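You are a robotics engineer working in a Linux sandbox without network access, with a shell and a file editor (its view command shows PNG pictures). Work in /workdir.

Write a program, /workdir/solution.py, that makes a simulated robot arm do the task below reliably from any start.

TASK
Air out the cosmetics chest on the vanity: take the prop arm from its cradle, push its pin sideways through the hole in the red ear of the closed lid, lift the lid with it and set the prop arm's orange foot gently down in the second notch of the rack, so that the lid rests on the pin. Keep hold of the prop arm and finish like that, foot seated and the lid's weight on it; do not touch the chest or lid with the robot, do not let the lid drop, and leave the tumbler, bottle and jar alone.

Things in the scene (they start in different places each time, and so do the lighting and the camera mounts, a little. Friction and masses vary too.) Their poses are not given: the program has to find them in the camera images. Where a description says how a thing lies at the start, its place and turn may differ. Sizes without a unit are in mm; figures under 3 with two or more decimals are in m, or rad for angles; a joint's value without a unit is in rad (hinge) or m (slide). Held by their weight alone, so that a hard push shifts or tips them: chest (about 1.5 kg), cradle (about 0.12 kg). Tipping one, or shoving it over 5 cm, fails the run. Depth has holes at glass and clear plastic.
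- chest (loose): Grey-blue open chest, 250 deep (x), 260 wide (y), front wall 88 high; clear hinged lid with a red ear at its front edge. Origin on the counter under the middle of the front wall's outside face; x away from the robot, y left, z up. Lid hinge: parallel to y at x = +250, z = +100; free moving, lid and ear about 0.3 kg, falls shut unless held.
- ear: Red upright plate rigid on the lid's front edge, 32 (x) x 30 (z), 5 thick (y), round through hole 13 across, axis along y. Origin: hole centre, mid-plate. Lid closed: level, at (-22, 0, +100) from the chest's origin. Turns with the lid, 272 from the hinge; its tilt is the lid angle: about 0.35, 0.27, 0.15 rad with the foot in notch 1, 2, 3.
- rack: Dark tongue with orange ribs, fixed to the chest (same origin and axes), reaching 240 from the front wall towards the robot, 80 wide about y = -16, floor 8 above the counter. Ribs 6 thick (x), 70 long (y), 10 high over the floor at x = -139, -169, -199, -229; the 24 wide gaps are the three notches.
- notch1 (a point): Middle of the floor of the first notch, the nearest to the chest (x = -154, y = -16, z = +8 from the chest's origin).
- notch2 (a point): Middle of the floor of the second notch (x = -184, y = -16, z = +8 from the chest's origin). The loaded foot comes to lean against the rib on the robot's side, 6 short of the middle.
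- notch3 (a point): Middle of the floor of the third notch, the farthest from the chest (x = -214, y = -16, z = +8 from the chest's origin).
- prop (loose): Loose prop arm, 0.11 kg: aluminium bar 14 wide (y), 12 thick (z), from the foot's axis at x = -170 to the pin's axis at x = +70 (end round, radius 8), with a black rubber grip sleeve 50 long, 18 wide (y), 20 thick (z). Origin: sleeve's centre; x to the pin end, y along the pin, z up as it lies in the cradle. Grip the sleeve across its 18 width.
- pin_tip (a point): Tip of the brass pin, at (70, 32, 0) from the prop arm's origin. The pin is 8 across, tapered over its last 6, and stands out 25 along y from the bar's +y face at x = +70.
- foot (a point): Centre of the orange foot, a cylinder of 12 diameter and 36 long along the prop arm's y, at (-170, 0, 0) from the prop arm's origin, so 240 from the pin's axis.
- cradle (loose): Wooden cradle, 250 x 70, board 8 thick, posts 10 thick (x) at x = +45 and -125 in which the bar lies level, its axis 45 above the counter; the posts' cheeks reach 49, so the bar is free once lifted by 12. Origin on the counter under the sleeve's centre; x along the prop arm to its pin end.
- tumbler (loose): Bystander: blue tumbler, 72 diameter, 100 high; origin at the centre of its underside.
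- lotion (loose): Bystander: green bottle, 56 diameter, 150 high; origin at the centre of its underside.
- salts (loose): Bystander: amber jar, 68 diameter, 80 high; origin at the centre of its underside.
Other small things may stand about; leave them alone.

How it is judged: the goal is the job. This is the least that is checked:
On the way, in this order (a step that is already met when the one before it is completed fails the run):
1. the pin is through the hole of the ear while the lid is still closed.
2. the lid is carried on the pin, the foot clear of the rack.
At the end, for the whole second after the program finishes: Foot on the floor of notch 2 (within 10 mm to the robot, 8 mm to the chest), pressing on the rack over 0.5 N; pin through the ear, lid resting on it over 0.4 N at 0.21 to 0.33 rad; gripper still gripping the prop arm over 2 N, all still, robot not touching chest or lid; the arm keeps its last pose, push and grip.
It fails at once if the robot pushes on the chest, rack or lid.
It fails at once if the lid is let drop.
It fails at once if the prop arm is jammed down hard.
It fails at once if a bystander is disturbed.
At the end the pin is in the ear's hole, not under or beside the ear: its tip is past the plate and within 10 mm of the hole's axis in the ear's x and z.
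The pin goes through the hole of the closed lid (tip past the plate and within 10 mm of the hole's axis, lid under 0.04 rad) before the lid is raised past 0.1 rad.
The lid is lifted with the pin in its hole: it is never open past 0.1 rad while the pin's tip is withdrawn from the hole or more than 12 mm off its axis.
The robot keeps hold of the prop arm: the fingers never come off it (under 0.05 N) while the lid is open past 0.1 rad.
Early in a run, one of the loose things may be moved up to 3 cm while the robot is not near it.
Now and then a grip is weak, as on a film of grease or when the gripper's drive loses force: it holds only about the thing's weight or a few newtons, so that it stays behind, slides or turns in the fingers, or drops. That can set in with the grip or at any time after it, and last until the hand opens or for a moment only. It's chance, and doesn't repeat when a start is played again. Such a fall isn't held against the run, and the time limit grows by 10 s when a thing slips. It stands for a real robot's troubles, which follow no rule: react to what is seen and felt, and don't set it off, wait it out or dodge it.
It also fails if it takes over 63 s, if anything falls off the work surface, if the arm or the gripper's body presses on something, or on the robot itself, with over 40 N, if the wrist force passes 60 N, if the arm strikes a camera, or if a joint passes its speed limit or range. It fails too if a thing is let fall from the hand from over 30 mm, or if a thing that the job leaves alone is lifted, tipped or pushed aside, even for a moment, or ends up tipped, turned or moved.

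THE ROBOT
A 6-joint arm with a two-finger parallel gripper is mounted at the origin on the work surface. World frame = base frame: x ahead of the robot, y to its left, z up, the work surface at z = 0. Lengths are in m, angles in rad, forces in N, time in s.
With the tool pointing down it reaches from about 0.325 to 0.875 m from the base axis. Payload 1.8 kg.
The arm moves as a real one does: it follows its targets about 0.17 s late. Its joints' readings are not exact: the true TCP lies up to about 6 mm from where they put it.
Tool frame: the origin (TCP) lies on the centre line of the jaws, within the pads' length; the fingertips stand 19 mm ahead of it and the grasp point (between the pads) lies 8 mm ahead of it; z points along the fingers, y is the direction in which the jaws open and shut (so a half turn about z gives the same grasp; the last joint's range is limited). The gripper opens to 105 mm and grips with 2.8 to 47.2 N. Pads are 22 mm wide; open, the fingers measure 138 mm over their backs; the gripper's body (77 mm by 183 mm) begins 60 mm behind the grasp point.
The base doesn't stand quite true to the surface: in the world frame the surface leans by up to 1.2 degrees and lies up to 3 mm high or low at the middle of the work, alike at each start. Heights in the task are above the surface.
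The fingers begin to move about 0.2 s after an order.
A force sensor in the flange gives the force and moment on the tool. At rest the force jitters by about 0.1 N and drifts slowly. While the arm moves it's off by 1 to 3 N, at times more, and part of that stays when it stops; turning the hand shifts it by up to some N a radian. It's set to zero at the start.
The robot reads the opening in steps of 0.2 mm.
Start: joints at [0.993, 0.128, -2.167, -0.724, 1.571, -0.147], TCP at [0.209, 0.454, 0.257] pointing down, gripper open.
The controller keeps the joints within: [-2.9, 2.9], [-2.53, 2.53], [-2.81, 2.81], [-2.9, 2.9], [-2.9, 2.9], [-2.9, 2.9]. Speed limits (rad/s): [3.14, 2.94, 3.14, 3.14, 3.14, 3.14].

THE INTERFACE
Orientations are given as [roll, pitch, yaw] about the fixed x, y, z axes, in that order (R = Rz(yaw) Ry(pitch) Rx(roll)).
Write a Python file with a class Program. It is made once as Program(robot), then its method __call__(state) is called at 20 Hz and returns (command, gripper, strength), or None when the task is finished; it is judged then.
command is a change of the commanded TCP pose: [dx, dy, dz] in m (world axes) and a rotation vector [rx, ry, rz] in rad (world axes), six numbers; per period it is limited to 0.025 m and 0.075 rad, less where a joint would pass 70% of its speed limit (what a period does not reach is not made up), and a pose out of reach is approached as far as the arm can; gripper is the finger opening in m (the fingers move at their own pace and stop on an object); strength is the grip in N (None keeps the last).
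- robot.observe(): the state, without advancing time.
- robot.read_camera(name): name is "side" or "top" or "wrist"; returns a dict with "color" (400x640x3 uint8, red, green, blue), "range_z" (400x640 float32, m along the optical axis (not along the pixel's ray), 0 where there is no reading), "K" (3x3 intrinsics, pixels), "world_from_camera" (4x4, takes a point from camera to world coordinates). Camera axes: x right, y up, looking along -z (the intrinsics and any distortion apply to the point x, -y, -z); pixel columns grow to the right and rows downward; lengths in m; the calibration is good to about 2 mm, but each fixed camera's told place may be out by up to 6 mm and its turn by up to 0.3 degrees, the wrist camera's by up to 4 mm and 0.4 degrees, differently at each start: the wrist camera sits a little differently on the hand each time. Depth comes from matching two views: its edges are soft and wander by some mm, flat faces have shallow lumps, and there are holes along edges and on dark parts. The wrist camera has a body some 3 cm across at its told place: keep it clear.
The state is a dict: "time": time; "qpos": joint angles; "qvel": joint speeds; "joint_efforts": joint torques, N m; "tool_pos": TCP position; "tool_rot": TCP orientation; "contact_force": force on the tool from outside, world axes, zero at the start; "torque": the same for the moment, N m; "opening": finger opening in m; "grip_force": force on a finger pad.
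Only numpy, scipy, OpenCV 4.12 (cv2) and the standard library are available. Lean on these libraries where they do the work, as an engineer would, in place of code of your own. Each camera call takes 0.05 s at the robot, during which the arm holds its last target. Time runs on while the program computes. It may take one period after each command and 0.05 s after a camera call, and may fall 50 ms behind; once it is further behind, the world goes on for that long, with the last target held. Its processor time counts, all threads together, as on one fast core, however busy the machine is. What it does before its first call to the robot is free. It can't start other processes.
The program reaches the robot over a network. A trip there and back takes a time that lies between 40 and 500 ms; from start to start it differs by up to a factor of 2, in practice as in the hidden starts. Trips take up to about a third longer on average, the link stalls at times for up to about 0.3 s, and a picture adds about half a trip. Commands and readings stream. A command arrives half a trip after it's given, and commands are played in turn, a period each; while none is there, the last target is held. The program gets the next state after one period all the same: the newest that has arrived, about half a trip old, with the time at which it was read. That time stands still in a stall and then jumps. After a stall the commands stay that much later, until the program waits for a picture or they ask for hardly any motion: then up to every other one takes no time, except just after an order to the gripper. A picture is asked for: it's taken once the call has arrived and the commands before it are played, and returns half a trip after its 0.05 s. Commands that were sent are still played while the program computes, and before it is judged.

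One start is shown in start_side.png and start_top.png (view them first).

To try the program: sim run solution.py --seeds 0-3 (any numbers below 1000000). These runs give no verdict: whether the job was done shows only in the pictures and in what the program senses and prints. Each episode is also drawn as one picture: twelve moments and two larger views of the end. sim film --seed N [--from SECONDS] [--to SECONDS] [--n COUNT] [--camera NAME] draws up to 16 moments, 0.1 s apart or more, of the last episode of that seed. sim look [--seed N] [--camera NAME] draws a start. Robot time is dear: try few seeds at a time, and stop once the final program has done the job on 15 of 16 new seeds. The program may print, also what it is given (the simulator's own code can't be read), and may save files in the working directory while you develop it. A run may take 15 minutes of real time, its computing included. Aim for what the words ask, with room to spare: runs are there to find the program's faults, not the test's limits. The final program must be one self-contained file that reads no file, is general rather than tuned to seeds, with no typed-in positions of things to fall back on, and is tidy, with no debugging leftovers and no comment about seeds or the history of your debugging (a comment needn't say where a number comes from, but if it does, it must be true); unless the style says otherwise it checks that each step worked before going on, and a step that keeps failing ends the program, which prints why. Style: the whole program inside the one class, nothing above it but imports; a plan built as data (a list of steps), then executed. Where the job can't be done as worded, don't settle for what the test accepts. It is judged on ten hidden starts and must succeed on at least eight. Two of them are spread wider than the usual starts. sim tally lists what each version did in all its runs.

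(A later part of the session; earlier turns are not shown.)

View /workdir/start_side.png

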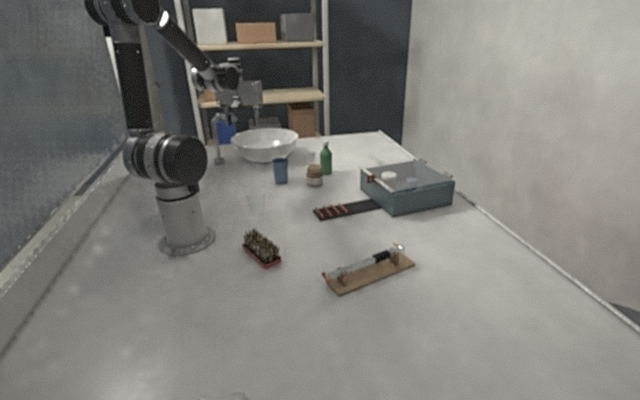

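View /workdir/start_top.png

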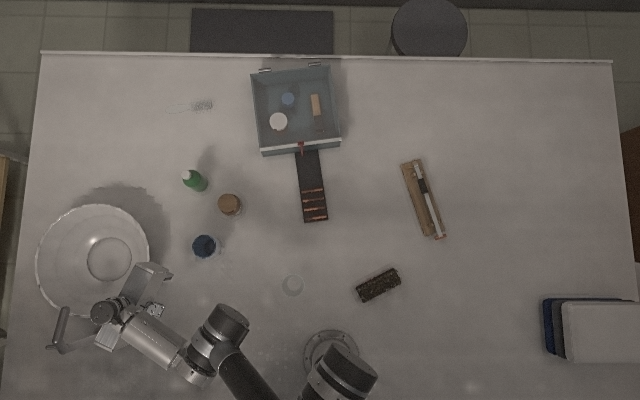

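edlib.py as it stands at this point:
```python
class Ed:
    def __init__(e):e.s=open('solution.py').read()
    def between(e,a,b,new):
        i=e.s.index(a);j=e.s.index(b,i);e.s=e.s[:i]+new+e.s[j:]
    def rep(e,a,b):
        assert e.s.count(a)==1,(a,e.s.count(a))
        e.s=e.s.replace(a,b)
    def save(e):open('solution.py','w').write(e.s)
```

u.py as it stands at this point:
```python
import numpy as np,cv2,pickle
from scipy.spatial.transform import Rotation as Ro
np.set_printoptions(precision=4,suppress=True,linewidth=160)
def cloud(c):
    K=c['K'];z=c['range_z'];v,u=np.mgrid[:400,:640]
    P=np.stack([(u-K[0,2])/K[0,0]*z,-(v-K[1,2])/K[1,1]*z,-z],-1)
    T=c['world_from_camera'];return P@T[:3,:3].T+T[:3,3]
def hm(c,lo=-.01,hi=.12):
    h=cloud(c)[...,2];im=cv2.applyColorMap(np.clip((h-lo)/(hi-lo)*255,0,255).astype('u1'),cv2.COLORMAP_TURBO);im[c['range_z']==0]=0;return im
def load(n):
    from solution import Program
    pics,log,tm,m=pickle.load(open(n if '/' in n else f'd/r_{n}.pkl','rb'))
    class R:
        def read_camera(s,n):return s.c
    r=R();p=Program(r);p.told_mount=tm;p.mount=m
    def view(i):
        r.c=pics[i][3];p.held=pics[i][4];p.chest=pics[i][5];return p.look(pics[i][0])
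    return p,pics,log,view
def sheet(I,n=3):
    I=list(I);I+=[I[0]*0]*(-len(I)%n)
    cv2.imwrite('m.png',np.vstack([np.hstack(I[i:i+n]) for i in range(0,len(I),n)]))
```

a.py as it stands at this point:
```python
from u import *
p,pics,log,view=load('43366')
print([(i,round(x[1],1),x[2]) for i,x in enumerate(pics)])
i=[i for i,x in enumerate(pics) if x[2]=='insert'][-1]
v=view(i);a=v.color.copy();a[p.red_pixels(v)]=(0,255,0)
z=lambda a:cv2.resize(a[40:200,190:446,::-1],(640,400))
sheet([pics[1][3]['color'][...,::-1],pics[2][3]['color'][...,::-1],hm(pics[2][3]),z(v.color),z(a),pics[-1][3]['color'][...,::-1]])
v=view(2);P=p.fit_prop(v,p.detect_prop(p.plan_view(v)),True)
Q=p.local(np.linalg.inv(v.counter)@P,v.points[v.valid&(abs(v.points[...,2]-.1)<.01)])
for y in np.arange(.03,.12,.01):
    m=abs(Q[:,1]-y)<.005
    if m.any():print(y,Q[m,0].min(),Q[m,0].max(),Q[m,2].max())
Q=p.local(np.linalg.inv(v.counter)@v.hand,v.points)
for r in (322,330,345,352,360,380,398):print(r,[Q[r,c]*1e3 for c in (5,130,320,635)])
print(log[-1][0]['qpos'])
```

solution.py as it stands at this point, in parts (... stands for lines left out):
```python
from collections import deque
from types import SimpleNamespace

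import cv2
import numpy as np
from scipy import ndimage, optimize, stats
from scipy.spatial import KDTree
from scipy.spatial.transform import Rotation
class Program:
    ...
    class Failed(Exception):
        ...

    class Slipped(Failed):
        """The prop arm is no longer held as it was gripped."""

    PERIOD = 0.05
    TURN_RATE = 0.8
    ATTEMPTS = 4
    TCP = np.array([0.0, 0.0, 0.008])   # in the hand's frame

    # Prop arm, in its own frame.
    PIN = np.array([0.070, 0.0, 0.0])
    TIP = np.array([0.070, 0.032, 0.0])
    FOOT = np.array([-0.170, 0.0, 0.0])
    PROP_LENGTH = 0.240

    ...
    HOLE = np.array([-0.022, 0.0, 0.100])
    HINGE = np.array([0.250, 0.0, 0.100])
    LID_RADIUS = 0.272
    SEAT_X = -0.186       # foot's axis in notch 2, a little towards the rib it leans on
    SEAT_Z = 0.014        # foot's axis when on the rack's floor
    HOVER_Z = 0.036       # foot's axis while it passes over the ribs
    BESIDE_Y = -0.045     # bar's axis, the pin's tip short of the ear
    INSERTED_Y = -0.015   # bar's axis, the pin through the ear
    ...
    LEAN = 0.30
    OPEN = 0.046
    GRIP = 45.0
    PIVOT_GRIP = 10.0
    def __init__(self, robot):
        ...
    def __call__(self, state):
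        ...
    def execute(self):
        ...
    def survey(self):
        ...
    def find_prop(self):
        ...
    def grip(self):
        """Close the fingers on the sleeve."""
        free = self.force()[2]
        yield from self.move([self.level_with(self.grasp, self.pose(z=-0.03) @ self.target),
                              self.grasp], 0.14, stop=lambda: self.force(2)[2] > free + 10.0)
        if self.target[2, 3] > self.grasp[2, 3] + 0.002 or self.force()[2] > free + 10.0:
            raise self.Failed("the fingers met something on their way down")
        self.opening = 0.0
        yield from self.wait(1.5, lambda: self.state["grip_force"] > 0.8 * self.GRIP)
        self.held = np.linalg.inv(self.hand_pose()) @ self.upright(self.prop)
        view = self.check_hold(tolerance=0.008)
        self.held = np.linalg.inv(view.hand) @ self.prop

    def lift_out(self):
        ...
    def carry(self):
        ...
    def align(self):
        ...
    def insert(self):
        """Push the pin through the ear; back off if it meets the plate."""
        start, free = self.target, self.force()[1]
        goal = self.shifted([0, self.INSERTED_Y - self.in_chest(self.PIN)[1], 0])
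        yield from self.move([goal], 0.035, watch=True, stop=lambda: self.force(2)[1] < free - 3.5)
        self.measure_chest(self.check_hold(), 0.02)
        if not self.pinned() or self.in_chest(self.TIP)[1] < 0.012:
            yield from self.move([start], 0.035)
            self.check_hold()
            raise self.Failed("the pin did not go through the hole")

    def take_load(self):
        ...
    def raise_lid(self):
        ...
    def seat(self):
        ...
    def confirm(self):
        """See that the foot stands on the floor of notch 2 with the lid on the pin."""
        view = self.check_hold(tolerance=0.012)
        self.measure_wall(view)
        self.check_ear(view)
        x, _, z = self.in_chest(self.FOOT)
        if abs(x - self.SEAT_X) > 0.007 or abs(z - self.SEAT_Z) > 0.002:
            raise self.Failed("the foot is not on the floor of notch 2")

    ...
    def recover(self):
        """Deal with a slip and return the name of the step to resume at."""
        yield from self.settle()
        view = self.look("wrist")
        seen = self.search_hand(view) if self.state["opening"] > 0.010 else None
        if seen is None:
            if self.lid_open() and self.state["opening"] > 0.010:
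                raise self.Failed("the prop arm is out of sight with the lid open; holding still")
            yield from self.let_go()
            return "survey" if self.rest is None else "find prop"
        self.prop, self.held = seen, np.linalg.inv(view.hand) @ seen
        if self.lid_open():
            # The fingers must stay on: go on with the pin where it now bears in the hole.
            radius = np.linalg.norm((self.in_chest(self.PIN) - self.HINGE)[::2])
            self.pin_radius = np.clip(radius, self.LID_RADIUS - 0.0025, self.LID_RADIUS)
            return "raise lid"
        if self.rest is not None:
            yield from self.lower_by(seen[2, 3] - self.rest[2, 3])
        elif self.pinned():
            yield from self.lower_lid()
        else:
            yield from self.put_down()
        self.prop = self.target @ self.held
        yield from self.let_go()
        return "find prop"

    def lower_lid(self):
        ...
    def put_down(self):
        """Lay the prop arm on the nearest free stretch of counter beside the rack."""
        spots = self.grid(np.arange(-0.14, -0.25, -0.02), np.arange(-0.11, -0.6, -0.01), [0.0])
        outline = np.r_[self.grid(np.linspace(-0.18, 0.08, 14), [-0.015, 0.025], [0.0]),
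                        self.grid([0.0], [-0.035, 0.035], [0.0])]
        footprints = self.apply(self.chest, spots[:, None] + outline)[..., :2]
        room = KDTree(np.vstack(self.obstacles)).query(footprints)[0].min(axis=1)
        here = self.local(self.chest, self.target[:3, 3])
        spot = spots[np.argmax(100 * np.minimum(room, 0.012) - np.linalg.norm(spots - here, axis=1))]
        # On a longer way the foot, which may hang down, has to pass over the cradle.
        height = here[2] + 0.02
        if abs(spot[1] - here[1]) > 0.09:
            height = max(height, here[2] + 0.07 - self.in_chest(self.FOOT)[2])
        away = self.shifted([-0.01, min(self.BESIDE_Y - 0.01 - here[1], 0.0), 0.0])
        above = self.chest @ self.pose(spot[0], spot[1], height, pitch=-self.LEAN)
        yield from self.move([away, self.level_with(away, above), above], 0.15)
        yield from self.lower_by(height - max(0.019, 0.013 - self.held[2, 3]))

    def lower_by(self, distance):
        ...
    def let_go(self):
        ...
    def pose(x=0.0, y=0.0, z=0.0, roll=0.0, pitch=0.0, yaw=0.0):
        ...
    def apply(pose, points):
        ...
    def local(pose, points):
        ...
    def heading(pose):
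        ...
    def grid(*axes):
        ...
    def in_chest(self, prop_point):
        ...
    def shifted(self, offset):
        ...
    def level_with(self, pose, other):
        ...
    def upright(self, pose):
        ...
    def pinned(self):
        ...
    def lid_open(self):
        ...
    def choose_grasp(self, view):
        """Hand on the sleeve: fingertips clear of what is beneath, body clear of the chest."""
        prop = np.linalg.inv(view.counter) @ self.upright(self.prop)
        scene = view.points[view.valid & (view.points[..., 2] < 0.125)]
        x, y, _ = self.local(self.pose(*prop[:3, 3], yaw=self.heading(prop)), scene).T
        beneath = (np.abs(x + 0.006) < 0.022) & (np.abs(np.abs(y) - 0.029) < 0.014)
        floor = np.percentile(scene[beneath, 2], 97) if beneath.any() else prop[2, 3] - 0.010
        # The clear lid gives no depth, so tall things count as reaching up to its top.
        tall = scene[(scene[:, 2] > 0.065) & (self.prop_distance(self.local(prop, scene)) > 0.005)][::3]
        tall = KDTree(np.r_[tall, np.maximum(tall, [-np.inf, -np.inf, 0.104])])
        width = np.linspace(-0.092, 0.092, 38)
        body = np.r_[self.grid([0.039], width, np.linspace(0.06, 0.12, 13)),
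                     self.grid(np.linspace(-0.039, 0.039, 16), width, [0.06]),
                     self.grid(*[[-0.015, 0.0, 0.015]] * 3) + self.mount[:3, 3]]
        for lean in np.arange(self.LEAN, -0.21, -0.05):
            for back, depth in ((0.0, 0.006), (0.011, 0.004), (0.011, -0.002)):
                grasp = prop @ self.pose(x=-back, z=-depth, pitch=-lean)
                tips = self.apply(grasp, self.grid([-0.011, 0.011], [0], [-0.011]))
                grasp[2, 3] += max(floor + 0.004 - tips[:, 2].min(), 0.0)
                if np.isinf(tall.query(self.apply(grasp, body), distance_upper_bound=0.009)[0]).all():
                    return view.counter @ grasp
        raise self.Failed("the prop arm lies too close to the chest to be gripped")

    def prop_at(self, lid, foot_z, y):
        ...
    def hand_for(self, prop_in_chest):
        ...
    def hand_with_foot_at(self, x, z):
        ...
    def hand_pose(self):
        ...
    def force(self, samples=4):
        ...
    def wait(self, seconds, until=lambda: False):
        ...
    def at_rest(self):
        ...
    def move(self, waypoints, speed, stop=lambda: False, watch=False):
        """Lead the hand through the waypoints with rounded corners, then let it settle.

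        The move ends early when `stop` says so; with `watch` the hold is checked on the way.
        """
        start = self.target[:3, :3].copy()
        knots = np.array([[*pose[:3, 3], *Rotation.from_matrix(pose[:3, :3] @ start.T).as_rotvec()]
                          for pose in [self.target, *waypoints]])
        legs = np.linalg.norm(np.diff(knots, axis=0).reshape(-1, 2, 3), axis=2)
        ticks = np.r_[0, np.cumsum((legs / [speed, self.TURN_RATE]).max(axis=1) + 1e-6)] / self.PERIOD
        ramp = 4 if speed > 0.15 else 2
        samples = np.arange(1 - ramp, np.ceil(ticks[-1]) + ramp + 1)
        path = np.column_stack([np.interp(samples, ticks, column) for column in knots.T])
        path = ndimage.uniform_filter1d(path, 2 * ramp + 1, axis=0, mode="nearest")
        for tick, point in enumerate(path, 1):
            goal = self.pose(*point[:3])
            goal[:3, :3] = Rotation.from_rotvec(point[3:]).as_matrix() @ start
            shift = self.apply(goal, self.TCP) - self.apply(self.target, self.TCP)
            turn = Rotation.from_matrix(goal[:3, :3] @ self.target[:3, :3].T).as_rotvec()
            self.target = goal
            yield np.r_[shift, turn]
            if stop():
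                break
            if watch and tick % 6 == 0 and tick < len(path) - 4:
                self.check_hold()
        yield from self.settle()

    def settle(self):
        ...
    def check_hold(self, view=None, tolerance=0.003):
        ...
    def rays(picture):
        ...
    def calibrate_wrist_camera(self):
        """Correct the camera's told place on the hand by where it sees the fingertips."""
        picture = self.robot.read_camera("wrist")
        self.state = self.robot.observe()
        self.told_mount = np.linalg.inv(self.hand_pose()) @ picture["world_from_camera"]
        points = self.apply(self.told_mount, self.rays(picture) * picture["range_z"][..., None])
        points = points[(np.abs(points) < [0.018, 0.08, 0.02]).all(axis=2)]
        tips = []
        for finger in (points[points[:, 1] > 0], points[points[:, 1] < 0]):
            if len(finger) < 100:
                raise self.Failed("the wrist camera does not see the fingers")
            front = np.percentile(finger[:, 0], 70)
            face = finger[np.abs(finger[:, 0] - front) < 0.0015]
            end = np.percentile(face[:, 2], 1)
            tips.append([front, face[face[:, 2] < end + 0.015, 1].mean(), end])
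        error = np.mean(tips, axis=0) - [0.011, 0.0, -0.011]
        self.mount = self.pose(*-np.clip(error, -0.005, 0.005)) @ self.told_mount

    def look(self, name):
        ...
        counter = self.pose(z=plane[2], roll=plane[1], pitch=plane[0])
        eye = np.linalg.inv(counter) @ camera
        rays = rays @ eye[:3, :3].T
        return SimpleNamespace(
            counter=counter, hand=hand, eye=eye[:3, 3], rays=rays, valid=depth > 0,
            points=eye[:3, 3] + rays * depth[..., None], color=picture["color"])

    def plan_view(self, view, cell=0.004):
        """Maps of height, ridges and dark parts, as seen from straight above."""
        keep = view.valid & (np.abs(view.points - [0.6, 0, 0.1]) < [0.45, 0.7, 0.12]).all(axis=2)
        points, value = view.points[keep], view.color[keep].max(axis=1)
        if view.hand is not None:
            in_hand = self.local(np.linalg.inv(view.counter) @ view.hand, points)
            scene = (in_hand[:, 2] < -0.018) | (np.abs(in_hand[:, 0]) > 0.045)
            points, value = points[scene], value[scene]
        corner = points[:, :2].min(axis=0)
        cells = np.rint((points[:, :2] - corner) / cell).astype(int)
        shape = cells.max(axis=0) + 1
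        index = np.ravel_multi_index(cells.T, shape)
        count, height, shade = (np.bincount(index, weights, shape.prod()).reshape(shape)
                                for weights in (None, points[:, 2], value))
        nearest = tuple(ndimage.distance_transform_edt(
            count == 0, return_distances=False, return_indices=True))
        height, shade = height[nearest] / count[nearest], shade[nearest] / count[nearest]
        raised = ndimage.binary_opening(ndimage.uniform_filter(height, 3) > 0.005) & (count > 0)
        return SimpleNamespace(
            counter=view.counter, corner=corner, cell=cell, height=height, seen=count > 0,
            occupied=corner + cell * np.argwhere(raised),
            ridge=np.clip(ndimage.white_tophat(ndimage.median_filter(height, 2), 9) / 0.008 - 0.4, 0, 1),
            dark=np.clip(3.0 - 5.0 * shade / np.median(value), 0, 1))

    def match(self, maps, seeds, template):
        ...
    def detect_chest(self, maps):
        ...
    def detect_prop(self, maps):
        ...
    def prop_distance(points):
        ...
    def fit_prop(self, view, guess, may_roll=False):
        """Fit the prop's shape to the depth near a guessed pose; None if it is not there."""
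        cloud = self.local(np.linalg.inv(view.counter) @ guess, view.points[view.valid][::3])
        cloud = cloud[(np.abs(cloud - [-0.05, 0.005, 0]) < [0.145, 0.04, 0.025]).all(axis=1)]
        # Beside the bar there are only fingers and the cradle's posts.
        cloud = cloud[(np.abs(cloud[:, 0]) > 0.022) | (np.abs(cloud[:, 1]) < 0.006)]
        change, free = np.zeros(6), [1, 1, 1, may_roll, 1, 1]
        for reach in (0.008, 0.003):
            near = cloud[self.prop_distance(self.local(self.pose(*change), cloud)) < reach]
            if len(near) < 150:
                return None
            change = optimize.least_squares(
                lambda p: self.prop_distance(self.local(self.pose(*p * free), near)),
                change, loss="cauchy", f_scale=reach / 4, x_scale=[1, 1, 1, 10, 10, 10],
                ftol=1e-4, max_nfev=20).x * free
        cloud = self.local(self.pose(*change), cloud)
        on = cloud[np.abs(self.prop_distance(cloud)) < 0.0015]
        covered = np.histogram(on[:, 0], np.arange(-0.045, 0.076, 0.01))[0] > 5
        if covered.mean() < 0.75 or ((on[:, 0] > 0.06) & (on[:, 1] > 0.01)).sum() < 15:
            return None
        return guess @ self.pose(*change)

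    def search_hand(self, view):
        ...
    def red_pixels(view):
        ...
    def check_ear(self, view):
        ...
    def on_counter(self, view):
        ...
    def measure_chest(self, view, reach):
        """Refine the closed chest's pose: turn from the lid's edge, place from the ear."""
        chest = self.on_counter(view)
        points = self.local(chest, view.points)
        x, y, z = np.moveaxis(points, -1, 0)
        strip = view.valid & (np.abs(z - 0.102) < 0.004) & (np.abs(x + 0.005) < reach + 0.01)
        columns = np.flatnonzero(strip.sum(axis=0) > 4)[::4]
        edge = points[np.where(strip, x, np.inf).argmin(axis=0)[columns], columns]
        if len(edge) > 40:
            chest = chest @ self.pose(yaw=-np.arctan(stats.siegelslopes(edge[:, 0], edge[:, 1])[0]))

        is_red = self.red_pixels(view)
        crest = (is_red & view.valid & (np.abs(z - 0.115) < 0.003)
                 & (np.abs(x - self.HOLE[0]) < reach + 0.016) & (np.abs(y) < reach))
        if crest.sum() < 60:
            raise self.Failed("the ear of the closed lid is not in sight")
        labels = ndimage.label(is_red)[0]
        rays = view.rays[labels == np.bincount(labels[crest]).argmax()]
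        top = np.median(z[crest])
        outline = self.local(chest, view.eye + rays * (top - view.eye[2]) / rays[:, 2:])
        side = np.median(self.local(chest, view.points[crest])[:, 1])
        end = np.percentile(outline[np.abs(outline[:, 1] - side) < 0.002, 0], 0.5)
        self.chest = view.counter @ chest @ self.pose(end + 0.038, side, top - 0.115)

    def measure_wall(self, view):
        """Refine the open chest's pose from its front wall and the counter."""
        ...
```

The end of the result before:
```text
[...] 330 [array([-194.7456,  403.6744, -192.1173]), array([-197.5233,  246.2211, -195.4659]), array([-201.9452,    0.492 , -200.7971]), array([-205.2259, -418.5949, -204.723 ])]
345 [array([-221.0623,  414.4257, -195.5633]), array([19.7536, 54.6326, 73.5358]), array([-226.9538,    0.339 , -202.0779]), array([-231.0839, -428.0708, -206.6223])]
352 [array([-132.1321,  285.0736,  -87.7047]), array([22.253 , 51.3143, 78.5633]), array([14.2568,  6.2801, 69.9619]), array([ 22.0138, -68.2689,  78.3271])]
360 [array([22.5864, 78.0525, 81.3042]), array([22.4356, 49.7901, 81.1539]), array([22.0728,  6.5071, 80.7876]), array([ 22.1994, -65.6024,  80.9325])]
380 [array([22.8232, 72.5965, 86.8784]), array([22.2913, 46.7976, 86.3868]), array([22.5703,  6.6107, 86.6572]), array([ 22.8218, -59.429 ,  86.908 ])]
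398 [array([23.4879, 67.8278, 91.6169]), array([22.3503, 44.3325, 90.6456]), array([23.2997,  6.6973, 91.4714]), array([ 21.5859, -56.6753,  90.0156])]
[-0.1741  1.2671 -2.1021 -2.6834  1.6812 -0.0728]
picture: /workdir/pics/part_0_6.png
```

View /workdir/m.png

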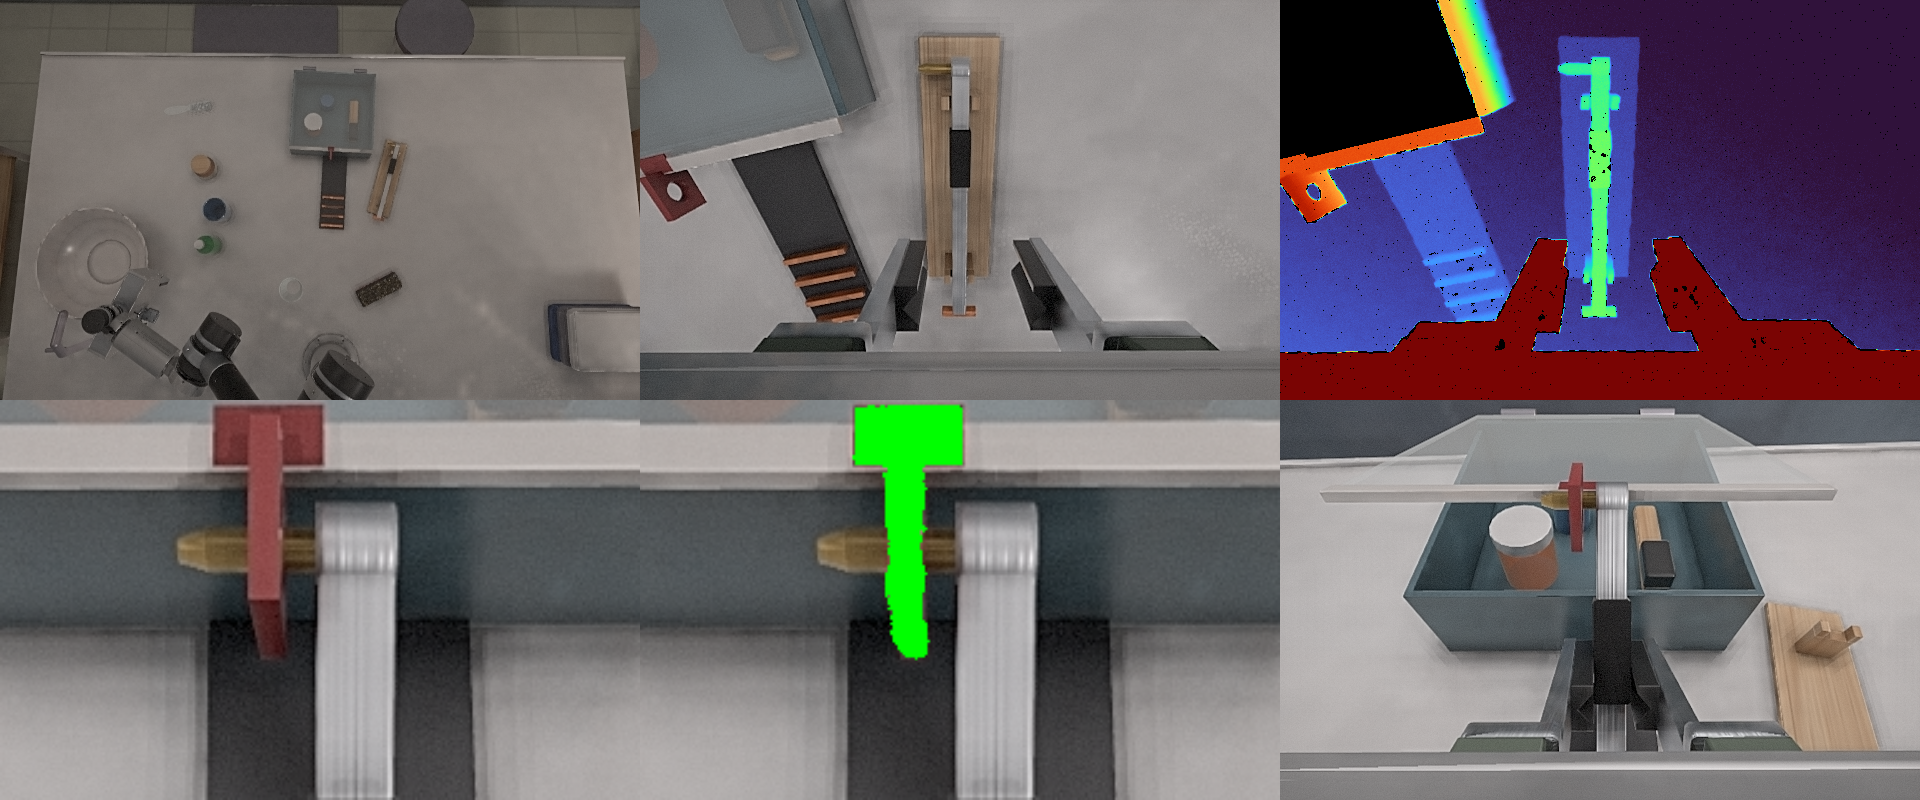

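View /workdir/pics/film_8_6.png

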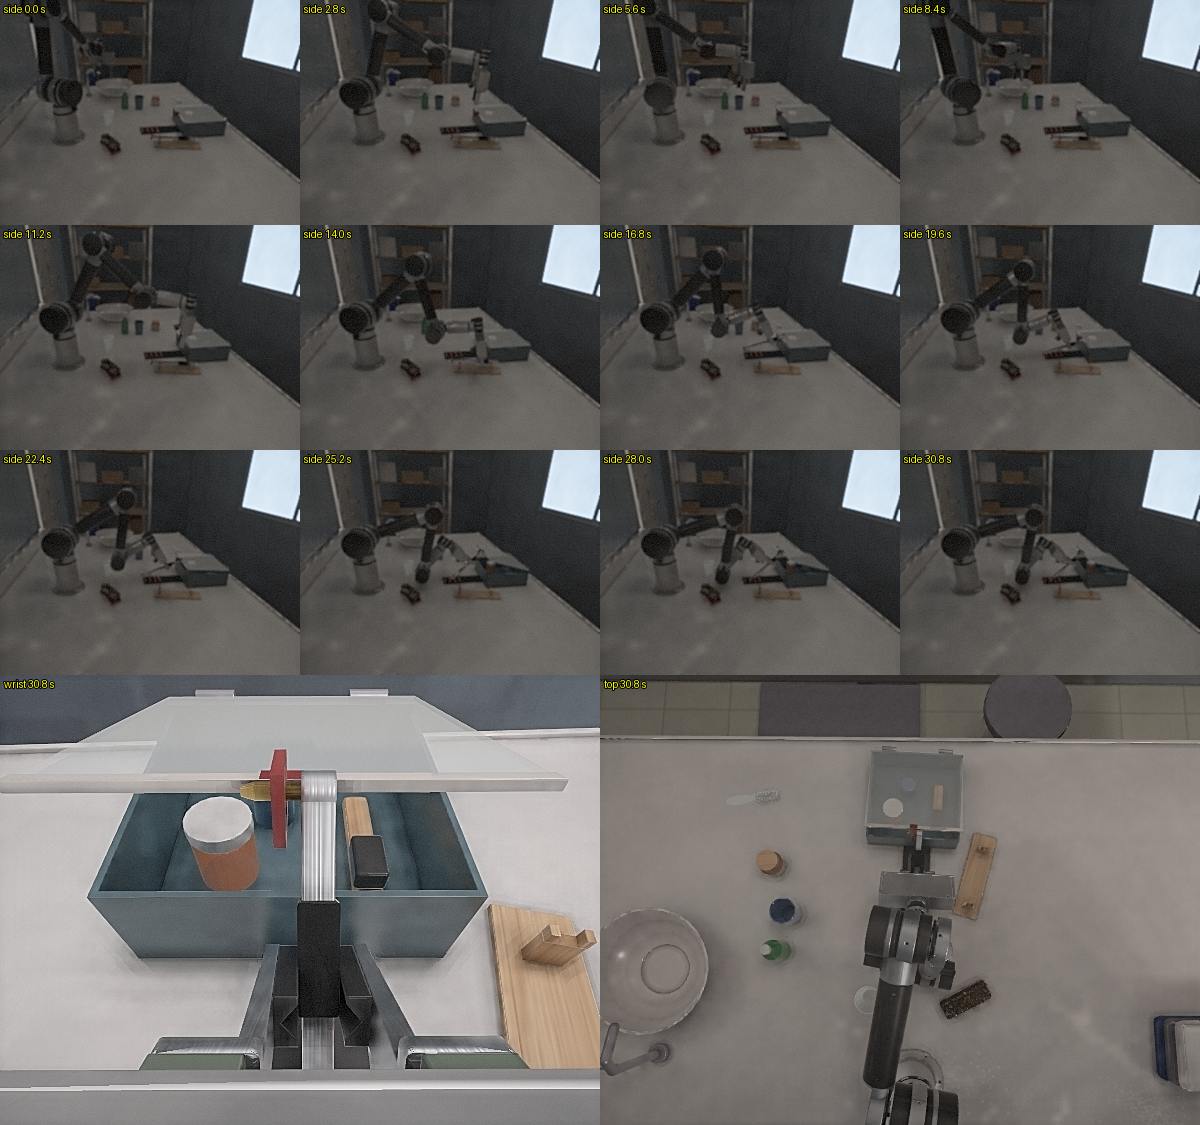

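```bash
cd /workdir; python3 - <<'E'
from edlib import *
e=Ed()
e.rep('''        view = self.check_hold(tolerance=0.012)
''','''        yield from self.settle()
        view = self.check_hold(tolerance=0.012)
''')
e.between("        outline = self.local(chest, view.eye","        self.chest = view.counter @ chest @ self.pose(end",'''        side = np.median(self.local(chest, view.points[crest])[:, 1])
        # The outline's near end is the plate's top or bottom corner, as the camera stands.
        outlines = [self.local(chest, view.eye + rays * (level - view.eye[2]) / rays[:, 2:])
                    for level in (top, top - 0.030)]
        end = max(np.percentile(outline[:, 0], 0.3) for outline in outlines)
''')
e.between("    def plan_view","        corner = points",'''    def surroundings(self, view):
        """Pixels with depth, without the gripper and the stray readings along its outline."""
        if view.hand is None:
            return view.valid
        x, _, z = np.moveaxis(self.local(np.linalg.inv(view.counter) @ view.hand, view.points), -1, 0)
        gripper = view.valid & (np.abs(x) < 0.045) & (z > -0.018)
        return view.valid & ~ndimage.maximum_filter(gripper, 11)

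    def plan_view(self, view, cell=0.004):
        """Maps of height, ridges and dark parts, as seen from straight above."""
        in_reach = (np.abs(view.points - [0.6, 0, 0.1]) < [0.45, 0.7, 0.12]).all(axis=2)
        keep = self.surroundings(view) & in_reach
        points, value = view.points[keep], view.color[keep].max(axis=1)
''')
e.rep("view.points[view.valid & (view.points[..., 2] < 0.125)]","view.points[self.surroundings(view)]")
e.between("        for lean in np.arange(self.LEAN",'        raise self.Failed("the prop arm lies too close','''        places = ((0.0, -0.006), (-0.011, -0.005), (-0.011, 0.0))
        leans = np.arange(self.LEAN, -0.11, -0.05)
        for lean, roll, (along, up) in product(leans, (0.0, 0.18, -0.18), places):
            grasp = prop @ self.pose(roll=roll) @ self.pose(x=along, z=up, pitch=-lean)
            tips = self.apply(grasp, self.grid([-0.011, 0.011], [-0.03, 0.03], [-0.011]))
            shortfall = max(floor + 0.004 - tips[:, 2].min(), 0.0)
            grasp[2, 3] += shortfall
            clear = np.isinf(tall.query(self.apply(grasp, body), distance_upper_bound=0.007)[0]).all()
            if clear and up + shortfall < (0.004 if roll else 0.012):
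                return view.counter @ grasp
''')
e.rep("lies too close to the chest to be gripped","lies where the hand has no room to grip it")
e.rep("from types","from itertools import product\nfrom types")
e.rep('''        self.held = np.linalg.inv(self.hand_pose()) @ self.upright(self.prop)
''','''        held = np.linalg.inv(self.hand_pose()) @ self.prop
        self.held = self.pose(held[0, 3], 0.0, held[2, 3], pitch=np.arcsin(held[2, 0]))
''')
e.rep('''        if not self.pinned() or self.in_chest(self.TIP)[1] < 0.012:
''','''        x, y, z = self.in_chest(self.TIP) - self.HOLE
        if y < 0.012 or np.hypot(x, z) > 0.0045:
''')
e.save()
E
cat > a.py <<'E'
from u import *
import time
for n in ('43366','43364'):
  p,pics,log,view=load(n)
  for i,x in enumerate(pics):
    if x[2] in('carry','align','insert'):
        v=view(i);p.measure_chest(v,.05);print(x[2],p.chest[:3,3]*1e3)
    if x[2]=='find_prop':
        v=view(i);t=time.time();p.prop=p.fit_prop(v,p.detect_prop(p.plan_view(v)),True);g=np.linalg.inv(p.prop)@p.choose_grasp(v);print(g[:3,3],Ro.from_matrix(g[:3,:3]).as_rotvec(),time.time()-t)
E
python3 a.py
cat > short.sh <<'E'
grep -vE '^\s+[0-9.]+ (survey|find_prop|grip|lift_out|carry|align|insert|take_load|raise_lid|seat) (held|cal)|drawn|align    chest|carry    chest|find_prop match' "$@"
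E
cat solution.py harness.py > dev.py; sim run dev.py --seeds 6-11 > o1.txt; sh short.sh o1.txt
```

```text
[-0.011  0.     0.   ] [0.1686 0.1496 0.0127] 0.14743924140930176
[-0.011 -0.     0.   ] [0.1745 0.1496 0.0131] 0.10015225410461426
carry [674.6064   4.1511 -10.5647]
align [674.209    4.2418 -10.6765]
align [674.1006   4.2772 -10.6354]
insert [673.5448   4.3034 -10.5962]
insert [673.1905   4.3929 -10.6474]
insert [673.235    4.7156 -10.654 ]
[ 0.     0.    -0.006] [0.0074 0.3    0.0011] 0.09791326522827148
carry [631.2483  12.2522 -10.3914]
align [631.0137  12.4951 -10.4005]
align [630.8299  12.523  -10.437 ]
insert [630.7948  12.5912 -10.4993]
insert [630.6791  12.6707 -10.4735]
insert [630.0562  12.9634 -10.4525]
seed 6: ran (38.28 s, 0.41 s of it while the program computed)
  peaks (forces smoothed over 0.04 s; joint_speed as a share of its limit): {'wrist_N': 5.65, 'joint_speed': 0.39}
  printed:
    0.09 survey match [566.   -7.9 -43.6 937.8] 0.04
    0.09 survey match [ 606.  -191.9 -261.8  992.3] 0.02
    align: the prop arm moved in the fingers
    28.12 insert    chest [671.9   4.6 -11.2  13.5 -20.  -39.2] tip [ 0.5 16.7 -0.5]
    31.21 raise_lid    wall [672.5   4.6 -10.4] foot [-186.3  -15.    36.6] R 272.5
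    36.79 confirm held [  1.7  -0.3 -10.1  -5.7 276.6  19.5] F [ 4.6 -4.   4.4] g 44.8 17.5
    36.79 confirm    wall [672.5   4.6 -10.3] foot [-187.3  -15.1   13.6] R 271.4
    Done: the foot is seated in notch 2 and the lid rests on the pin.
    saved d/r_43366.pkl
seed 7: ran (24.8 s, 0.28 s of it while the program computed)
  peaks (forces smoothed over 0.04 s; joint_speed as a share of its limit): {'wrist_N': 2.8, 'joint_speed': 0.33}
  printed:
    0.09 survey match [526.  164.  -87.3 925. ] 0.05
    0.09 survey match [ 510.  -260.   174.5  964. ] 0.02
    14.25 insert    chest [593.3 165.2  -9.1   8.2 -23.  -90.7] tip [ 0.4 16.9  0. ]
    17.71 raise_lid    wall [593.7 165.2  -8.4] foot [-187.2  -14.9   35.5] R 272.6
    23.31 confirm held [ -1.8  -0.3   4.4   0.2 281.1  -0.6] F [ 0.2 -2.8  2.6] g 45.0 17.5
    23.31 confirm    wall [593.9 165.1  -8.3] foot [-187.3  -13.1   13.7] R 271.4
    Done: the foot is seated in notch 2 and the lid rests on the pin.
    saved d/r_43336.pkl
seed 8: ran (33.95 s, 0.37 s of it while the program computed)
  peaks (forces smoothed over 0.04 s; joint_speed as a share of its limit): {'wrist_N': 2.93, 'joint_speed': 0.36}
  printed:
    0.11 survey match [566.  116.   87.3 949. ] 0.05
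    0.11 survey match [ 478.  -412.  -392.7  941.4] 0.02
    lift out: the prop arm moved in the fingers
    22.49 insert    chest [657.2 145.5  -9.8   9.7 -17.8 105. ] tip [ 0.4 16.3  0. ]
    26.31 raise_lid    wall [658.1 145.6  -8.6] foot [-187.3  -15.6   35.6] R 272.7
    32.51 confirm held [ -1.6  -0.5   4.   -0.9 281.5   3. ] F [-1.   5.2 -0.5] g 45.0 17.5
    32.51 confirm    wall [658.2 145.6  -8.5] foot [-187.2  -14.8   13.3] R 271.2
    Done: the foot is seated in notch 2 and the lid rests on the pin.
    saved d/r_43348.pkl
seed 9: ran (24.07 s, 0.17 s of it while the program computed)
  peaks (forces smoothed over 0.04 s; joint_speed as a share of its limit): {'wrist_N': 3.68, 'joint_speed': 0.35}
  printed:
    0.10 survey match [630.   16.   87.3 990.5] 0.04
    0.10 survey match [ 458.  -288.   130.9  923.1] 0.01
    14.18 insert    chest [715.5  51.5 -10.1  12.8 -12.  104.4] tip [ 0.7 16.6 -0.1]
    17.40 raise_lid    wall [716.   51.5  -9.5] foot [-186.8  -15.3   35.8] R 272.4
    22.59 confirm held [ -2.3  -0.3   4.    0.1 288.2  -0.4] F [-0.6 -1.7  1.4] g 45.0 17.5
    22.59 confirm    wall [715.8  51.5  -9.4] foot [-186.2  -14.8   13.8] R 271.5
    Done: the foot is seated in notch 2 and the lid rests on the pin.
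    saved d/r_43330.pkl
seed 10: ran (24.46 s, 0.16 s of it while the program computed)
  peaks (forces smoothed over 0.04 s; joint_speed as a share of its limit): {'wrist_N': 3.31, 'joint_speed': 0.33}
  printed:
    0.10 survey match [ 622.   -56.  -130.9  986. ] 0.04
    0.10 survey match [ 518.  -356.   305.4  924.3] 0.02
    14.06 insert    chest [ 708.4  -63.4  -12.7   14.4  -19.  -120.8] tip [-0.9 16.2 -1.7]
    17.27 raise_lid    wall [708.7 -63.5 -12. ] foot [-187.1  -15.4   35.5] R 272.4
    23.01 confirm held [ -2.3  -0.2   4.5  -2.1 283.2   7.3] F [4.  1.9 2.1] g 45.0 17.5
    23.01 confirm    wall [708.7 -63.5 -11.9] foot [-187.2  -15.4   13.7] R 271.2
    Done: the foot is seated in notch 2 and the lid rests on the pin.
    saved d/r_43368.pkl
seed 11: ran (24.57 s, 0.21 s of it while the program computed)
  peaks (forces smoothed over 0.04 s; joint_speed as a share of its limit): {'wrist_N': 2.9, 'joint_speed': 0.33}
  printed:
    0.09 survey match [ 550.   136.  -174.5  930.9] 0.05
    0.09 survey match [ 550.  -348.  -261.8  968.3] 0.02
    14.68 insert    chest [ 627.5  163.9   -8.8    2.2  -21.5 -166.9] tip [-0.  16.9 -0.2]
    18.03 raise_lid    wall [627.6 163.9  -8.5] foot [-186.6  -15.6   36. ] R 272.3
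    23.13 confirm held [ -1.9  -0.4   4.7  -0.9 284.7   3.2] F [-2.5  2.1 -0.1] g 45.0 17.5
    23.13 confirm    wall [627.8 163.9  -8.4] foot [-186.7  -15.    14. ] R 271.6
    Done: the foot is seated in notch 2 and the lid rests on the pin.
    saved d/r_43318.pkl
6 run
```

```bash
cd /workdir; sed -n '/^seed 6: ran/,/take_load/p;/^seed 8: ran/,/carry held/p' o1.txt; grep ' cal ' o1.txt; grep -A22 '^seed 10: ran' o1.txt | grep chest
python3 -c "
from u import *
p,pics,log,view=load('43366')
print([(i,round(x[1],1),x[2]) for i,x in enumerate(pics)])
sheet([pics[i][3]['color'][...,::-1] for i in (3,5,6,7,8,9)])"; sim film --seed 6 --from 9 --to 22 --n 12 --camera side
```

View /workdir/m.png

```text
seed 6: ran (38.28 s, 0.41 s of it while the program computed)
  peaks (forces smoothed over 0.04 s; joint_speed as a share of its limit): {'wrist_N': 5.65, 'joint_speed': 0.39}
  printed:
    0.09 survey cal [ 1.6  1.2 -4.2]
    0.09 survey match [566.   -7.9 -43.6 937.8] 0.04
    0.09 survey match [ 606.  -191.9 -261.8  992.3] 0.02
    3.88 find_prop match [ 606.5 -184.8 -261.8 1000. ] 0.01
    3.88 find_prop held [  37.2    3.2 -123.7   14.3  125.5   -1.1] F [ 2.3 -5.  -0.5] g 0.0 46.0
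    6.08 grip held [ 10.8  -0.4   0.6  -1.5 145.1  10. ] F [ 2.5 -4.6  0.2] g 45.0 18.7
    7.04 lift_out held [ 10.8  -0.3   0.5  -0.8 146.6   5.5] F [ 2.5 -4.5 -1.6] g 45.0 18.7
    9.20 carry    chest [674.1   4.4 -11.   14.2 -19.9 -39.3] tip [  35.4 -177.9  -27.8]
    9.20 carry held [ 10.7  -0.3   0.6  -0.7 146.9   4.4] F [ 3.2 -4.1 -0.1] g 45.0 18.7
    10.87 align held [ 15.1  -0.    1.2   1.  148.2  -7.2] F [ 2.6 -4.1  0.1] g 45.0 18.7
    align: the prop arm moved in the fingers
    11.23 align held [ 17.7   0.1   1.6   0.2 149.4  -1.4] F [ 2.6 -4.  -0.1] g 45.0 18.7
    18.62 find_prop match [ 535.1 -266.2 -130.9 1000. ] 0.01
    18.62 find_prop held [  32.7   -1.9 -151.8    6.3  157.1  -51.2] F [ 2.6 -3.9 -0.4] g 0.0 46.0
    20.92 grip held [  1.9  -0.1 -10.1  -5.3 291.9  18.1] F [ 2.1 -4.2 -0.2] g 44.8 17.5
    21.88 lift_out held [  1.8  -0.2 -10.1  -5.9 295.3  20.3] F [ 2.3 -4.2 -1.8] g 44.8 17.5
    24.20 carry    chest [672.7   4.4 -11.1  14.6 -19.8 -39.1] tip [ -37.  -242.7  -66.1]
    24.20 carry held [  1.9  -0.3 -10.1  -6.5 295.1  22.2] F [ 2.9 -4.1 -0.9] g 44.8 17.5
    25.67 align held [  1.8  -0.2 -10.2  -6.5 294.8  22.2] F [ 3.  -3.9 -0.9] g 44.8 17.5
    25.67 align    chest [673.    4.2 -11.2  14.  -20.2 -40.9] tip [ -0.1 -12.2   1.4]
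    26.43 align held [  1.8  -0.3 -10.1  -5.8 295.2  19.7] F [ 2.8 -3.9 -1. ] g 44.8 17.5
    26.43 align    chest [673.    4.2 -11.2  13.7 -19.5 -40.3] tip [ -0.  -12.6   0.3]
    26.85 insert held [  1.9  -0.3 -10.1  -6.3 294.8  21.6] F [ 2.7 -4.  -0.4] g 44.8 17.5
    27.27 insert held [  1.8  -0.2 -10.1  -5.5 294.8  19. ] F [ 2.8 -4.4 -0.9] g 44.8 17.5
    28.12 insert held [  1.9  -0.3 -10.1  -5.8 295.4  20. ] F [ 2.8 -4.2 -0.8] g 44.8 17.5
    28.12 insert    chest [671.9   4.6 -11.2  13.5 -20.  -39.2] tip [ 0.5 16.7 -0.5]
    29.00 take_load held [  1.8  -0.4 -10.1  -5.2 288.4  17.8] F [ 2.6 -4.3 -2.5] g 44.8 17.5
seed 8: ran (33.95 s, 0.37 s of it while the program computed)
  peaks (forces smoothed over 0.04 s; joint_speed as a share of its limit): {'wrist_N': 2.93, 'joint_speed': 0.36}
  printed:
    0.11 survey cal [ 2.3 -1.4 -2.6]
    0.11 survey match [566.  116.   87.3 949. ] 0.05
    0.11 survey match [ 478.  -412.  -392.7  941.4] 0.02
    4.40 find_prop match [ 478.  -404.  -392.7 1000. ] 0.01
    4.40 find_prop held [  35.4    6.4 -127.4   -8.9  126.2   14.3] F [-0.5  8.1  0.7] g 0.0 46.0
    6.72 grip held [ -1.7  -0.4   3.9   0.  298.5  -0. ] F [0.3 7.7 1.8] g 45.1 17.7
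    7.63 lift_out held [  0.1  -0.2   0.3   0.5 430.1  -1.8] F [0.1 7.9 1.1] g 18.9 17.7
    lift out: the prop arm moved in the fingers
    8.02 lift_out held [  6.8  -0.2 -15.1   0.4 300.3  -1.6] F [-0.1  7.8  1.6] g 7.2 17.9
    11.56 find_prop match [ 478.  -404.  -392.7 1000. ] 0.01
    11.56 find_prop held [  38.5   -0.2 -128.5   -1.   124.1   -2.5] F [-0.3  8.3  0.6] g 0.0 46.0
    13.85 grip held [ -1.6  -0.4   4.   -0.2 297.8   0.6] F [0.4 7.8 1.3] g 45.0 17.5
    14.75 lift_out held [ -1.6  -0.4   4.   -0.3 299.2   1.1] F [0.2 7.8 0.3] g 45.0 17.5
    18.38 carry    chest [658.1 144.9  -9.9  10.4 -18.1 105.5] tip [-138.5 -531.2  -36.2]
    18.38 carry held [ -1.6  -0.3   4.   -0.4 300.1   1.2] F [-1.6  5.7 -1.1] g 45.0 17.5
    0.09 survey cal [ 1.6  1.2 -4.2]
    0.09 survey cal [ 1.6 -1.2 -2.9]
    0.11 survey cal [ 2.3 -1.4 -2.6]
    0.10 survey cal [ 1.5  1.6 -1.4]
    0.10 survey cal [ 3.8 -2.4  0.4]
    0.09 survey cal [4.8 1.2 0.3]
    10.01 carry    chest [ 708.6  -63.7  -12.6   14.3  -19.5 -120.6] tip [ -79.7 -250.9  -32.2]
    11.43 align    chest [ 708.7  -63.9  -12.7   14.4  -19.7 -120.9] tip [  1.6 -12.5   2.8]
    12.22 align    chest [ 708.5  -63.8  -12.6   14.3  -19.3 -121.5] tip [ -0.9 -12.2  -0.8]
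    14.06 insert    chest [ 708.4  -63.4  -12.7   14.4  -19.  -120.8] tip [-0.9 16.2 -1.7]
[(0, 0.0, 'survey'), (1, 0.1, 'survey'), (2, 3.9, 'find_prop'), (3, 6.1, 'grip'), (4, 7.0, 'lift_out'), (5, 9.2, 'carry'), (6, 10.9, 'align'), (7, 11.2, 'align'), (8, 18.6, 'find_prop'), (9, 20.9, 'grip'), (10, 21.9, 'lift_out'), (11, 24.2, 'carry'), (12, 25.7, 'align'), (13, 26.4, 'align'), (14, 26.9, 'insert'), (15, 27.3, 'insert'), (16, 28.1, 'insert'), (17, 29.0, 'take_load'), (18, 29.4, 'raise_lid'), (19, 29.8, 'raise_lid'), (20, 30.2, 'raise_lid'), (21, 31.2, 'raise_lid'), (22, 31.7, 'seat'), (23, 32.4, 'seat'), (24, 36.8, 'confirm')]
picture: /workdir/pics/part_1_6.png
```

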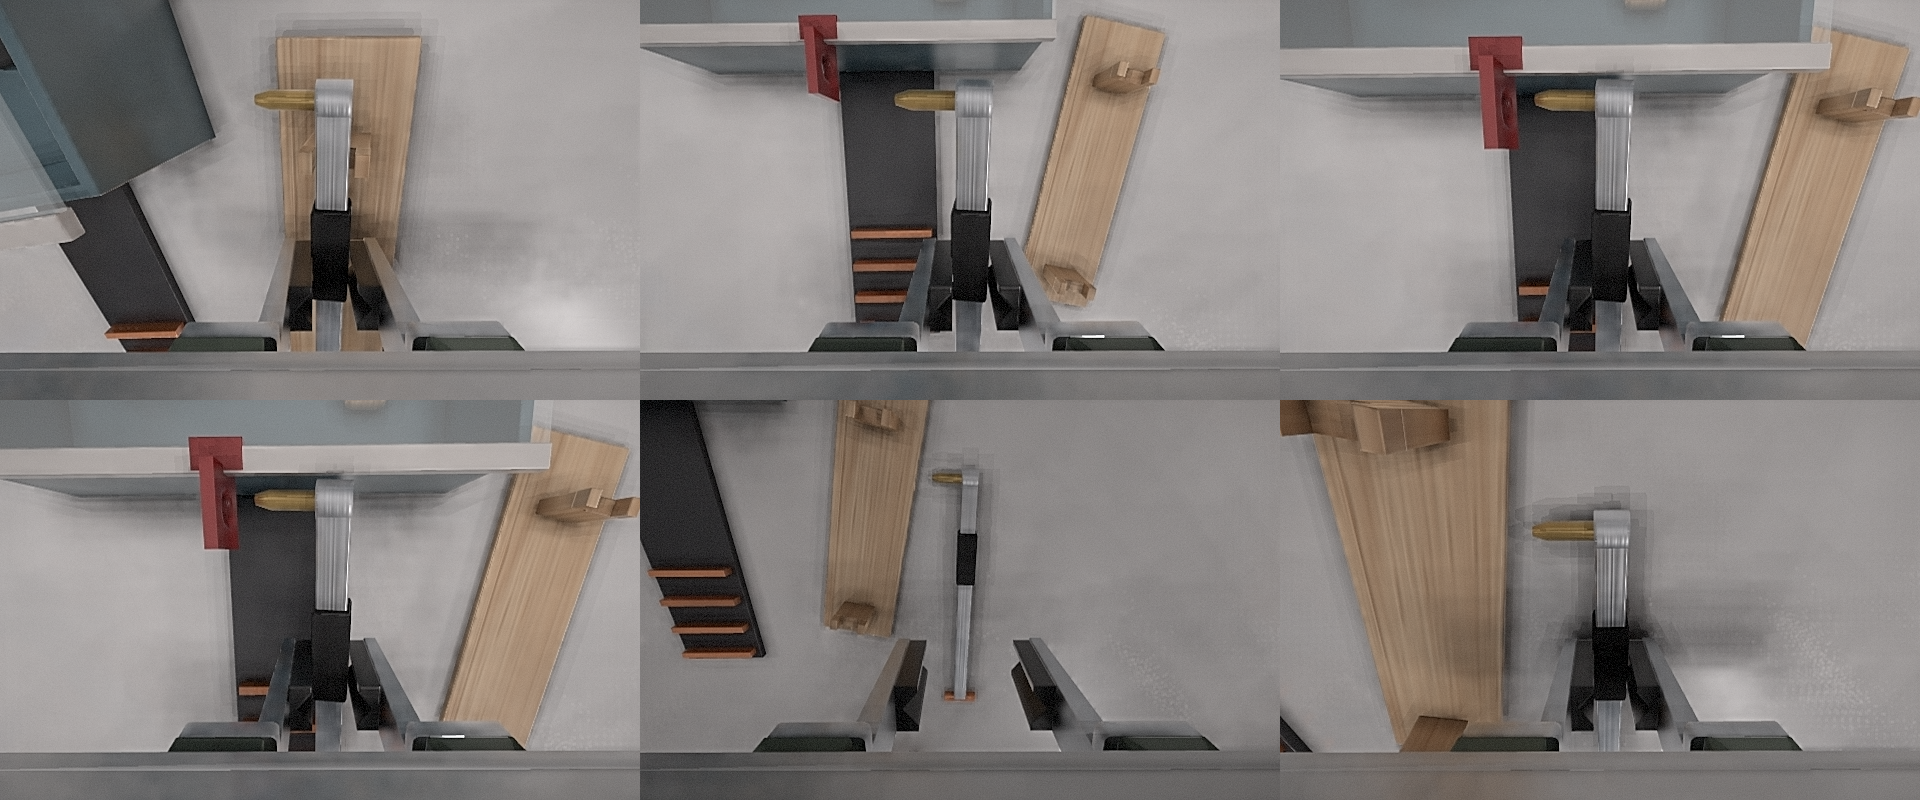

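```bash
cd /workdir; python3 - <<'E'
from edlib import *
e=Ed()
e.between("        # Beside the bar there","        cloud = self.local(self.pose(*change), cloud)\n        on",'''        fingers = (np.abs(cloud[:, 0]) < 0.022) & (np.abs(cloud[:, 1]) > 0.006)
        cloud = cloud[~fingers]
        change, free = np.zeros(6), [1, 1, 1, may_roll, 1, 1]
        for reach in (0.007, 0.003):
            points = self.local(self.pose(*change), cloud)
            # Points past the pin are left out, as the lid's edge comes close there.
            near = cloud[(self.prop_distance(points) < reach) & (points[:, 0] < 0.0755)]
            if len(near) < 150:
                return None
            change = free * optimize.least_squares(
                lambda p: self.prop_distance(self.local(self.pose(*p * free), near)),
                change, loss="cauchy", f_scale=reach / 4, x_scale=[1, 1, 1, 10, 10, 10],
                ftol=1e-4, max_nfev=25).x
''')
e.rep("- [0.011, 0.0, -0.011]","- self.FINGERTIPS")
e.rep("    TCP = np.array([0.0, 0.0, 0.008])   # in the hand's frame\n","""
    # Hand, in its own frame.
    TCP = np.array([0.0, 0.0, 0.008])
    FINGERTIPS = np.array([0.009, 0.0, -0.010])   # front edges, as they appear in depth
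""")
e.rep("self.grid([0.0], [-0.035, 0.035], [0.0])","self.grid([-0.02, 0.01], [-0.04, 0.04], [0.0])")
e.save()
E
cat > a.py <<'E'
from u import *
np.set_printoptions(precision=1)
f=lambda T:None if T is None else np.r_[T[:3,3],Ro.from_matrix(T[:3,:3]).as_euler('YZX')]*1e3
for n in ('43366','43368','43330'):
  p,pics,log,view=load(n)
  for i,x in enumerate(pics):
    if x[2] in('grip','lift_out','align','take_load','confirm'):
        v=view(i);H=np.linalg.inv(v.hand);g=v.hand@p.held
        r=[p.fit_prop(v,g),p.fit_prop(v,g,True),p.fit_prop(v,g@p.pose(x=.005)),p.fit_prop(v,g@p.pose(x=-.005))]
        print(x[2],f(H@r[0]),f(H@r[1])[5].round(),[None if a is None else float(f(H@a)[0].round(1)) for a in r[2:]])
E
python3 a.py
```

```text
grip [  10.5   -0.3    0.5 -144.9    9.5   -0. ] -132.0 [10.6, 10.7]
lift_out [  10.5   -0.2    0.5 -146.4    5.    -0. ] -129.0 [10.4, 10.6]
align [  10.4   -0.2    0.5 -146.4    2.3   -0. ] -130.0 [10.5, 10.6]
align [  10.4   -0.2    0.5 -147.2    3.7   -0. ] -125.0 [10.5, 10.5]
grip [   1.7   -0.1  -10.2 -291.9   16.3   -0.1] -20.0 [1.7, 1.7]
lift_out [   1.7   -0.2  -10.2 -295.3   19.2   -0. ] -13.0 [1.7, 1.7]
align [   1.8   -0.2  -10.2 -294.8   21.1   -0. ] -16.0 [1.8, 1.8]
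align [   1.7   -0.3  -10.2 -295.2   18.4   -0. ] -16.0 [1.7, 1.7]
take_load [   1.7   -0.4  -10.2 -288.4   16.5   -0.1] -13.0 [1.7, 1.7]
confirm [   1.7   -0.3  -10.2 -276.7   18.7   -0.4] -15.0 [1.7, 1.7]
grip [  -2.3    0.1    4.5 -297.8    5.6   -0. ] -11.0 [-2.3, -2.3]
lift_out [  -2.4   -0.2    4.5 -299.9    3.6    0. ] -2.0 [-2.3, -2.4]
align [  -2.5   -0.     4.4 -299.6    2.6    0. ] -4.0 [-2.4, -2.5]
align [  -2.4   -0.2    4.4 -300.3    7.     0. ] -3.0 [-2.4, -2.4]
take_load [  -2.5   -0.2    4.4 -294.8    6.8   -0. ] -8.0 [-2.5, -2.5]
confirm [  -2.3   -0.2    4.5 -283.2    6.7   -0.1] -4.0 [-2.3, -2.4]
grip [  -2.5   -0.3    4.  -297.5   -3.7   -0. ] -3.0 [-2.5, -2.5]
lift_out [  -2.5   -0.3    3.9 -300.1    1.4    0. ] -6.0 [-2.4, -2.5]
align [  -2.5   -0.2    3.9 -300.    -4.8   -0. ] -4.0 [-2.4, -2.5]
align [  -2.5   -0.4    3.9 -299.8   -2.4   -0. ] -6.0 [-2.5, -2.5]
take_load [  -2.5   -0.3    3.9 -294.4   -1.7    0. ] -4.0 [-2.4, -2.5]
confirm [  -2.5   -0.2    4.  -288.1   -1.6    0. ] -7.0 [-2.4, -2.5]
```

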